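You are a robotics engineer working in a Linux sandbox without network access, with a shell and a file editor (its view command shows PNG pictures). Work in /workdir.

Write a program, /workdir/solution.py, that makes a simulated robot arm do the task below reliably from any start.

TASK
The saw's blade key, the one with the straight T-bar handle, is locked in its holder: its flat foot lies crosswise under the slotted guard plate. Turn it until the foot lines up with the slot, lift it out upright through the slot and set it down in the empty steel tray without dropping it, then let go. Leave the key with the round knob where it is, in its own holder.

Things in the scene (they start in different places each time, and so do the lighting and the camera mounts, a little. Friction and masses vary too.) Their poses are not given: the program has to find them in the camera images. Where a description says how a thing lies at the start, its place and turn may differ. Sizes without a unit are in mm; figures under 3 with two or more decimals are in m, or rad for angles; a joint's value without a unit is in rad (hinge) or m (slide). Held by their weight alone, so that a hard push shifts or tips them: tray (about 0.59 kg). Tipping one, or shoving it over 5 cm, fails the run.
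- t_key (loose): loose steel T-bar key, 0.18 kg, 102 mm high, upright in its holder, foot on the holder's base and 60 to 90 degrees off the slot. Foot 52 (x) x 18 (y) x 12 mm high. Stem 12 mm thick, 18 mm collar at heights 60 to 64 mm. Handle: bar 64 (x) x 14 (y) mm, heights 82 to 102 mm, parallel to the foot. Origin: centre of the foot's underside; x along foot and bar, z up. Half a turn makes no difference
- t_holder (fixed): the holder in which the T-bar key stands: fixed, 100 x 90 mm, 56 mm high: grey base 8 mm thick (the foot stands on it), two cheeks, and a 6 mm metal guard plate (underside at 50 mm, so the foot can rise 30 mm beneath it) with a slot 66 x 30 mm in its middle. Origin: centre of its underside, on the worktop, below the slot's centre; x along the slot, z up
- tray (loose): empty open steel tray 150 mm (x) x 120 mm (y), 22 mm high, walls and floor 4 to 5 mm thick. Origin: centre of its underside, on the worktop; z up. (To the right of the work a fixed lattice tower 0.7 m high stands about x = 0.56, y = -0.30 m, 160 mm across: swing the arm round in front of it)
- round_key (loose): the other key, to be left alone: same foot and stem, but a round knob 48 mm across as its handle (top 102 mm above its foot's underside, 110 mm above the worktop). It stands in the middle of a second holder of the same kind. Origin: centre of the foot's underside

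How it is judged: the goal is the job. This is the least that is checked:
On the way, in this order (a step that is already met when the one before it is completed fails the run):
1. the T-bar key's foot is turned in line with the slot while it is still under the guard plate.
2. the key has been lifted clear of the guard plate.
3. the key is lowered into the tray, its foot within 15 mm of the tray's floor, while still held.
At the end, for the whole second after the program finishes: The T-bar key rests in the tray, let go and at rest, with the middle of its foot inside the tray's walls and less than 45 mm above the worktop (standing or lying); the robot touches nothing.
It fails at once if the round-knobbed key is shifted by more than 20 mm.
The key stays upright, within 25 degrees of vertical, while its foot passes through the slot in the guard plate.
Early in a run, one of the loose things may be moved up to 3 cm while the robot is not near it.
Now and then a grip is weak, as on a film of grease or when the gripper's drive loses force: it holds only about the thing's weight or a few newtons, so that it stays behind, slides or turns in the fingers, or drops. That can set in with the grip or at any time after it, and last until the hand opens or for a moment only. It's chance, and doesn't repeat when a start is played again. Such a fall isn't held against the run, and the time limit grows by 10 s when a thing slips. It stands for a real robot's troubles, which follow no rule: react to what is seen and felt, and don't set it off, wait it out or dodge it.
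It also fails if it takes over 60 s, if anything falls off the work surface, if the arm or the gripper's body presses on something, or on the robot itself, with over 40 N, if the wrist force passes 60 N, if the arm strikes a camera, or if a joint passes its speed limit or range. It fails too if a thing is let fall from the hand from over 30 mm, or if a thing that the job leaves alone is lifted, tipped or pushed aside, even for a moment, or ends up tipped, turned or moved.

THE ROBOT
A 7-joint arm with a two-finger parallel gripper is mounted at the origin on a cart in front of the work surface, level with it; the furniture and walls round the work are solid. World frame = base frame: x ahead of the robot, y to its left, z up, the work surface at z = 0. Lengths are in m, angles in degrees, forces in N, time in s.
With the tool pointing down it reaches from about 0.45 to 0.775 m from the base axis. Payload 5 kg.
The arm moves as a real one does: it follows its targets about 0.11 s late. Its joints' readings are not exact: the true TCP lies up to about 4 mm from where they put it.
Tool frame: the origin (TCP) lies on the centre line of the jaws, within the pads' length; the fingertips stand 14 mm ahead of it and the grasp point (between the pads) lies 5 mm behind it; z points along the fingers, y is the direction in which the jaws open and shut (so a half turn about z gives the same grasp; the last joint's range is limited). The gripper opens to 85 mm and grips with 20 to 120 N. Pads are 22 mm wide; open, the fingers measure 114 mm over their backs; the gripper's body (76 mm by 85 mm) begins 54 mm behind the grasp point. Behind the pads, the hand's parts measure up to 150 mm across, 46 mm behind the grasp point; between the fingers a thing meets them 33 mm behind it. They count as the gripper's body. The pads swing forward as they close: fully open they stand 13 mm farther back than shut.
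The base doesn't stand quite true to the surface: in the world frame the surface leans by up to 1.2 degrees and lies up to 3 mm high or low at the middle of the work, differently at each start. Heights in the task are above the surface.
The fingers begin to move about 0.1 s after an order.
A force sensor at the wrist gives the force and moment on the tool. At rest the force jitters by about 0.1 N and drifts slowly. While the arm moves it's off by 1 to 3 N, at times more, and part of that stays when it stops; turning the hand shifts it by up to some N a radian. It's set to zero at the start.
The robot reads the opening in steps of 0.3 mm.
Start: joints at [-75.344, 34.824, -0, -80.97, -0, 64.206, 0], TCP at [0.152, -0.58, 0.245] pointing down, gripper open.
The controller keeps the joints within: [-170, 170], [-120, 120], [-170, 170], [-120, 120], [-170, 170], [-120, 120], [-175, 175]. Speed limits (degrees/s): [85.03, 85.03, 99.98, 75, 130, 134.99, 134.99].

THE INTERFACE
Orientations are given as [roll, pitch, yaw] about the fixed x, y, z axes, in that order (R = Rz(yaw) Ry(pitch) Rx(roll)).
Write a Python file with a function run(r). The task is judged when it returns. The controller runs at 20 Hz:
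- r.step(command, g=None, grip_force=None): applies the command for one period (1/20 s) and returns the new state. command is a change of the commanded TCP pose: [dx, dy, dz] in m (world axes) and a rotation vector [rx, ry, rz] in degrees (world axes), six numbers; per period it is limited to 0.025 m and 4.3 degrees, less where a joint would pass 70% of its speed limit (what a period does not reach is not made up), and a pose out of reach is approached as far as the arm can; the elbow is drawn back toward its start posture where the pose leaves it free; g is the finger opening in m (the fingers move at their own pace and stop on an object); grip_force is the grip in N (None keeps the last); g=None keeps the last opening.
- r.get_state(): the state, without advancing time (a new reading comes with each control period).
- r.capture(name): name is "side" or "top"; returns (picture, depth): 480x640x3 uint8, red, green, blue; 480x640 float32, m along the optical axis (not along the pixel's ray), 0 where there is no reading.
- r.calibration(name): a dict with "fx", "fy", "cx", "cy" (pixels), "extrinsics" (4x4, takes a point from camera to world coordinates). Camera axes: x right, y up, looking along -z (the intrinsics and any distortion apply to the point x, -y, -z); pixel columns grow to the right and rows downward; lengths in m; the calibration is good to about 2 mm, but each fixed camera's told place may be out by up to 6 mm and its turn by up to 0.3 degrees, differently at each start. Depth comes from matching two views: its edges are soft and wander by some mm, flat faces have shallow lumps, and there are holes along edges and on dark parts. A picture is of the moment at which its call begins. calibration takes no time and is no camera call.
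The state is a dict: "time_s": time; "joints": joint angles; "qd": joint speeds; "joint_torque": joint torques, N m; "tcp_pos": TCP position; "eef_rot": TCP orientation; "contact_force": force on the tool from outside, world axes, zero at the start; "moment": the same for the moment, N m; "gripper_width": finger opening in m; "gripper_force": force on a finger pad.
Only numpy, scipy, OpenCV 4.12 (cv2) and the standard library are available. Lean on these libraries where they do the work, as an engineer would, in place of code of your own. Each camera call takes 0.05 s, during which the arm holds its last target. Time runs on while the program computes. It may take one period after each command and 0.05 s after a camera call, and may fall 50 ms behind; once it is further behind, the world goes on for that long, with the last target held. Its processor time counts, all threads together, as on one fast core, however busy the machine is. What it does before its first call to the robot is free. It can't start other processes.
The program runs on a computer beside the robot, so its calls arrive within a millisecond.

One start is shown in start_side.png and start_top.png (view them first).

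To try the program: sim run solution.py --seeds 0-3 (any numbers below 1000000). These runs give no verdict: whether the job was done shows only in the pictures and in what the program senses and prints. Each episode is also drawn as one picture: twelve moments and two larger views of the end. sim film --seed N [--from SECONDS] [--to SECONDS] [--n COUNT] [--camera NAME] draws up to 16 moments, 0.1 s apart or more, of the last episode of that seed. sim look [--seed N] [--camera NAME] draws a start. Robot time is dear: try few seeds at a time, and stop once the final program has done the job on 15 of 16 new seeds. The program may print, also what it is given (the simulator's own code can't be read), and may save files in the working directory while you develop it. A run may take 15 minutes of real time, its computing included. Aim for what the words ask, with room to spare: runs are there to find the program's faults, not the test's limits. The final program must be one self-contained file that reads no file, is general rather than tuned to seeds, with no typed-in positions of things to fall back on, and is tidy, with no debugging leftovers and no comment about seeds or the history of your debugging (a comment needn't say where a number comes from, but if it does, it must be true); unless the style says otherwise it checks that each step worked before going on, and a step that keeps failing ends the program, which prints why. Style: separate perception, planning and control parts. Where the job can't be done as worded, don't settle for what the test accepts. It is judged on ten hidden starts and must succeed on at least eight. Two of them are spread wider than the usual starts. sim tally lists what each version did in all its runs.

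View /workdir/start_side.png

View /workdir/start_top.png

```bash
cd /workdir; ls -la; sim --help; nproc; python3 -V
```

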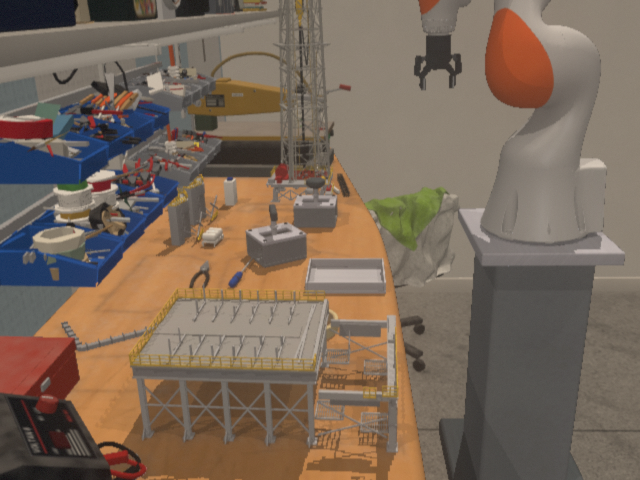

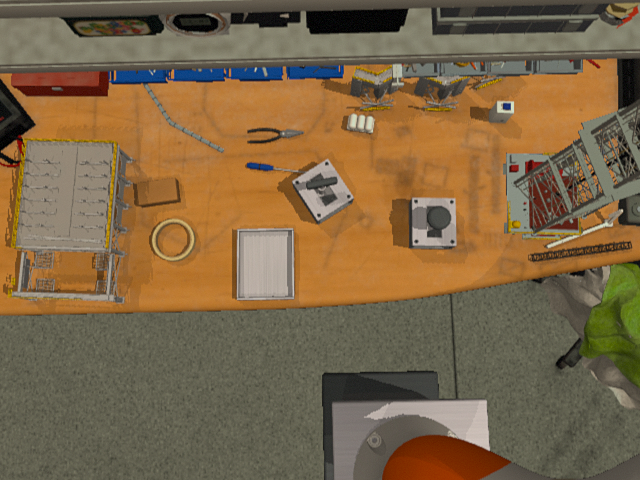

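```text
total 912
drwxr-xr-x  3 agent agent   4096 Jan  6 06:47 .
drwxr-xr-x 23 root  root    4096 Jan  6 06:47 ..
drwxr-xr-x  2 agent agent   4096 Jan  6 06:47 pics
-rw-r--r--  1 agent agent 428302 Jan  1  1970 start_side.png
-rw-r--r--  1 agent agent 487986 Jan  1  1970 start_top.png
usage: sim [-h] {run,look,film,tally} ...

positional arguments:
  {run,look,film,tally}

options:
  -h, --help            show this help message and exit
4
Python 3.13.15
```

```bash
cd /workdir; sim run --help; sim look --help; sim film --help; mkdir -p data; cat > probe.py <<'E'
import numpy as np, pickle, time, os
def run(r):
    s=r.get_state(); print(s)
    d={'s':s}
    for n in('top','side'):
        d[n]=[r.capture(n) for _ in range(4)]; d[n+'_cal']=r.calibration(n); print(d[n+'_cal'])
    k=len(os.listdir('/workdir/data'))
    pickle.dump(d,open('/workdir/data/p%d_%d.pkl'%(k,os.getpid()),'wb'))
E
sim run probe.py --seeds 0-3; ls data pics
```

```text
usage: sim run [-h] [--seeds SEEDS] [--film] program

positional arguments:
  program

options:
  -h, --help     show this help message and exit
  --seeds SEEDS
  --film
usage: sim look [-h] [--seed SEED] [--camera CAMERA]

options:
  -h, --help       show this help message and exit
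  --seed SEED
  --camera CAMERA
usage: sim film [-h] [--seed SEED] [--from START] [--to STOP] [--n N]
                [--camera CAMERA]

options:
  -h, --help       show this help message and exit
  --seed SEED
  --from START
  --to STOP
  --n N
  --camera CAMERA
seed 0: ran (1.7 s)
  peaks (forces smoothed over 0.04 s; joint_speed as a share of its limit): {'wrist_N': 0.02, 'joint_speed': 0.0}
  printed:
    {'time_s': 0.0, 'joints': array([-7.53456633e+01,  3.48234270e+01,  3.29925237e-03, -8.09697143e+01,
           -5.43829703e-06,  6.42011806e+01,  3.24919633e-03]), 'qd': array([-0.04465308, -0.03331679, -0.04266829, -0.02909202,  0.03257037,
            0.05394421,  0.00662565]), 'joint_torque': array([-1.53112449e-01, -5.79886988e+01, -4.72382940e-01,  2.40369759e+01,
           -6.47972328e-01, -2.22724454e-02,  2.87935801e-02]), 'tcp_pos': array([ 0.15182763, -0.58049045,  0.2453353 ]), 'eef_rot': array([-1.79998121e+02, -5.67810482e-03, -7.53462019e+01]), 'contact_force': array([0., 0., 0.]), 'moment': array([-0.00136607, -0.00088362, -0.00205479]), 'gripper_force': 0.0, 'gripper_width': 0.08552599999999999}
    {'fx': 638.0369785088066, 'fy': 638.0369785088066, 'cx': 314.4797185501237, 'cy': 227.08368854985008, 'extrinsics': array([[ 2.58862018e-03,  9.83725536e-01, -1.79659034e-01,
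             2.86691812e-01],
           [-9.99958345e-01,  9.73910183e-04, -9.07525771e-03,
             1.75886231e-01],
           [-8.75259099e-03,  1.79675043e-01,  9.83687080e-01,
             1.33649019e+00],
           [ 0.00000000e+00,  0.00000000e+00,  0.00000000e+00,
             1.00000000e+00]])}
    {'fx': 632.7736562231006, 'fy': 632.7736562231006, 'cx': 319.4446550614759, 'cy': 234.92380641548726, 'extrinsics': array([[-0.997388  ,  0.01305331, -0.0710408 ,  0.40778128],
           [-0.07104198, -0.354937  ,  0.93218709,  1.42762216],
           [-0.01304688,  0.93479909,  0.35493724,  0.52498788],
           [ 0.        ,  0.        ,  0.        ,  1.        ]])}
seed 1: ran (1.7 s)
  peaks (forces smoothed over 0.04 s; joint_speed as a share of its limit): {'wrist_N': 0.02, 'joint_speed': 0.0}
  printed:
    {'time_s': 0.0, 'joints': array([-7.53435857e+01,  3.48253373e+01,  3.95803341e-04, -8.09717952e+01,
            5.76691884e-04,  6.42067001e+01, -8.60281796e-04]), 'qd': array([-0.03903827, -0.00348091,  0.03650322,  0.00289299,  0.04311852,
            0.00121076,  0.01843272]), 'joint_torque': array([ 9.49636705e-01, -5.82233343e+01,  6.03882797e-02,  2.39607403e+01,
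           -5.70563643e-01,  1.13803880e-02,  2.81595935e-02]), 'tcp_pos': array([ 0.1518117 , -0.58044499,  0.24530222]), 'eef_rot': array([-1.79999255e+02,  3.83264243e-03, -7.53426514e+01]), 'contact_force': array([0., 0., 0.]), 'moment': array([ 0.00202768, -0.00463924,  0.00137257]), 'gripper_force': 0.0, 'gripper_width': 0.08552599999999999}
    {'fx': 638.0369785088066, 'fy': 638.0369785088066, 'cx': 314.4797185501237, 'cy': 227.08368854985008, 'extrinsics': array([[-0.01901255,  0.99005055, -0.13942179,  0.30804446],
           [-0.99980582, -0.01810397,  0.00778224,  0.18152975],
           [ 0.00518072,  0.13954268,  0.99020251,  1.3325599 ],
           [ 0.        ,  0.        ,  0.        ,  1.        ]])}
    {'fx': 632.7736562231006, 'fy': 632.7736562231006, 'cx': 319.4446550614759, 'cy': 234.92380641548726, 'extrinsics': array([[-0.99841741,  0.02877624, -0.04831774,  0.43399066],
           [-0.05546213, -0.36164083,  0.93066636,  1.43896303],
           [ 0.00930741,  0.9318733 ,  0.36266449,  0.53131971],
           [ 0.        ,  0.        ,  0.        ,  1.        ]])}
seed 2: ran (1.7 s)
  peaks (forces smoothed over 0.04 s; joint_speed as a share of its limit): {'wrist_N': 0.03, 'joint_speed': 0.0}
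  printed:
    {'time_s': 0.0, 'joints': array([-7.53407796e+01,  3.48254129e+01,  1.73140834e-03, -8.09699131e+01,
           -1.68273604e-03,  6.42083765e+01,  5.16221493e-04]), 'qd': array([ 0.04305506,  0.00546689,  0.01822542, -0.04495288,  0.02760696,
            0.00218986,  0.00452324]), 'joint_torque': array([-4.12915956e-01, -5.79253465e+01, -6.25877494e-01,  2.40599433e+01,
           -6.50574403e-01, -2.47463373e-02, -5.02130459e-03]), 'tcp_pos': array([ 0.15184458, -0.58044321,  0.24531326]), 'eef_rot': array([ 1.79999474e+02,  3.70239461e-03, -7.53391423e+01]), 'contact_force': array([0., 0., 0.]), 'moment': array([ 0.00051066,  0.00266417, -0.00145101]), 'gripper_force': 0.0, 'gripper_width': 0.08552599999999999}
    {'fx': 638.0369785088066, 'fy': 638.0369785088066, 'cx': 314.4797185501237, 'cy': 227.08368854985008, 'extrinsics': array([[-0.02898101,  0.98343769, -0.17891451,  0.26750135],
           [-0.99934077, -0.03242165, -0.01633611,  0.15371452],
           [-0.02186625,  0.17832313,  0.98372899,  1.35642539],
           [ 0.        ,  0.        ,  0.        ,  1.        ]])}
    {'fx': 632.7736562231006, 'fy': 632.7736562231006, 'cx': 319.4446550614759, 'cy': 234.92380641548726, 'extrinsics': array([[-9.97275231e-01, -7.06176887e-06, -7.37706838e-02,
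             4.28385289e-01],
           [-6.84807009e-02, -3.71764636e-01,  9.25797737e-01,
             1.42590846e+00],
           [-2.74318692e-02,  9.28327020e-01,  3.70751179e-01,
             5.43111261e-01],
           [ 0.00000000e+00,  0.00000000e+00,  0.00000000e+00,
             1.00000000e+00]])}
seed 3: ran (1.7 s)
  peaks (forces smoothed over 0.04 s; joint_speed as a share of its limit): {'wrist_N': 0.05, 'joint_speed': 0.0}
  printed:
    {'time_s': 0.0, 'joints': array([-7.53428018e+01,  3.48250342e+01, -3.46980840e-04, -8.09701472e+01,
            3.38980096e-03,  6.42055878e+01,  1.18374471e-03]), 'qd': array([ 0.01028729,  0.01793542, -0.01641086, -0.01093893,  0.01345847,
            0.05475135, -0.00856362]), 'joint_torque': array([-1.18194743e+00, -5.83241948e+01, -9.99710269e-01,  2.38565119e+01,
           -6.82416860e-01,  2.68227325e-02,  3.46712763e-02]), 'tcp_pos': array([ 0.15182975, -0.58046029,  0.24531575]), 'eef_rot': array([-1.79997146e+02,  7.69183798e-04, -7.53457455e+01]), 'contact_force': array([0., 0., 0.]), 'moment': array([-0.00134951, -0.00187606, -0.00286883]), 'gripper_force': 0.0, 'gripper_width': 0.08552599999999999}
    {'fx': 638.0369785088066, 'fy': 638.0369785088066, 'cx': 314.4797185501237, 'cy': 227.08368854985008, 'extrinsics': array([[-0.01219503,  0.98313997, -0.18244748,  0.26073727],
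           [-0.99986789, -0.01395051, -0.00834149,  0.16435182],
           [-0.01074609,  0.18232165,  0.98318022,  1.34579602],
           [ 0.        ,  0.        ,  0.        ,  1.        ]])}
    {'fx': 632.7736562231006, 'fy': 632.7736562231006, 'cx': 319.4446550614759, 'cy': 234.92380641548726, 'extrinsics': array([[-0.99539096,  0.03998754, -0.08716559,  0.3968144 ],
           [-0.09575275, -0.36403162,  0.92645151,  1.42785402],
           [ 0.00531548,  0.9305278 ,  0.3661827 ,  0.52594608],
           [ 0.        ,  0.        ,  0.        ,  1.        ]])}
4 run
data:
p0_864.pkl
p1_865.pkl
p2_867.pkl
p3_863.pkl

pics:
```

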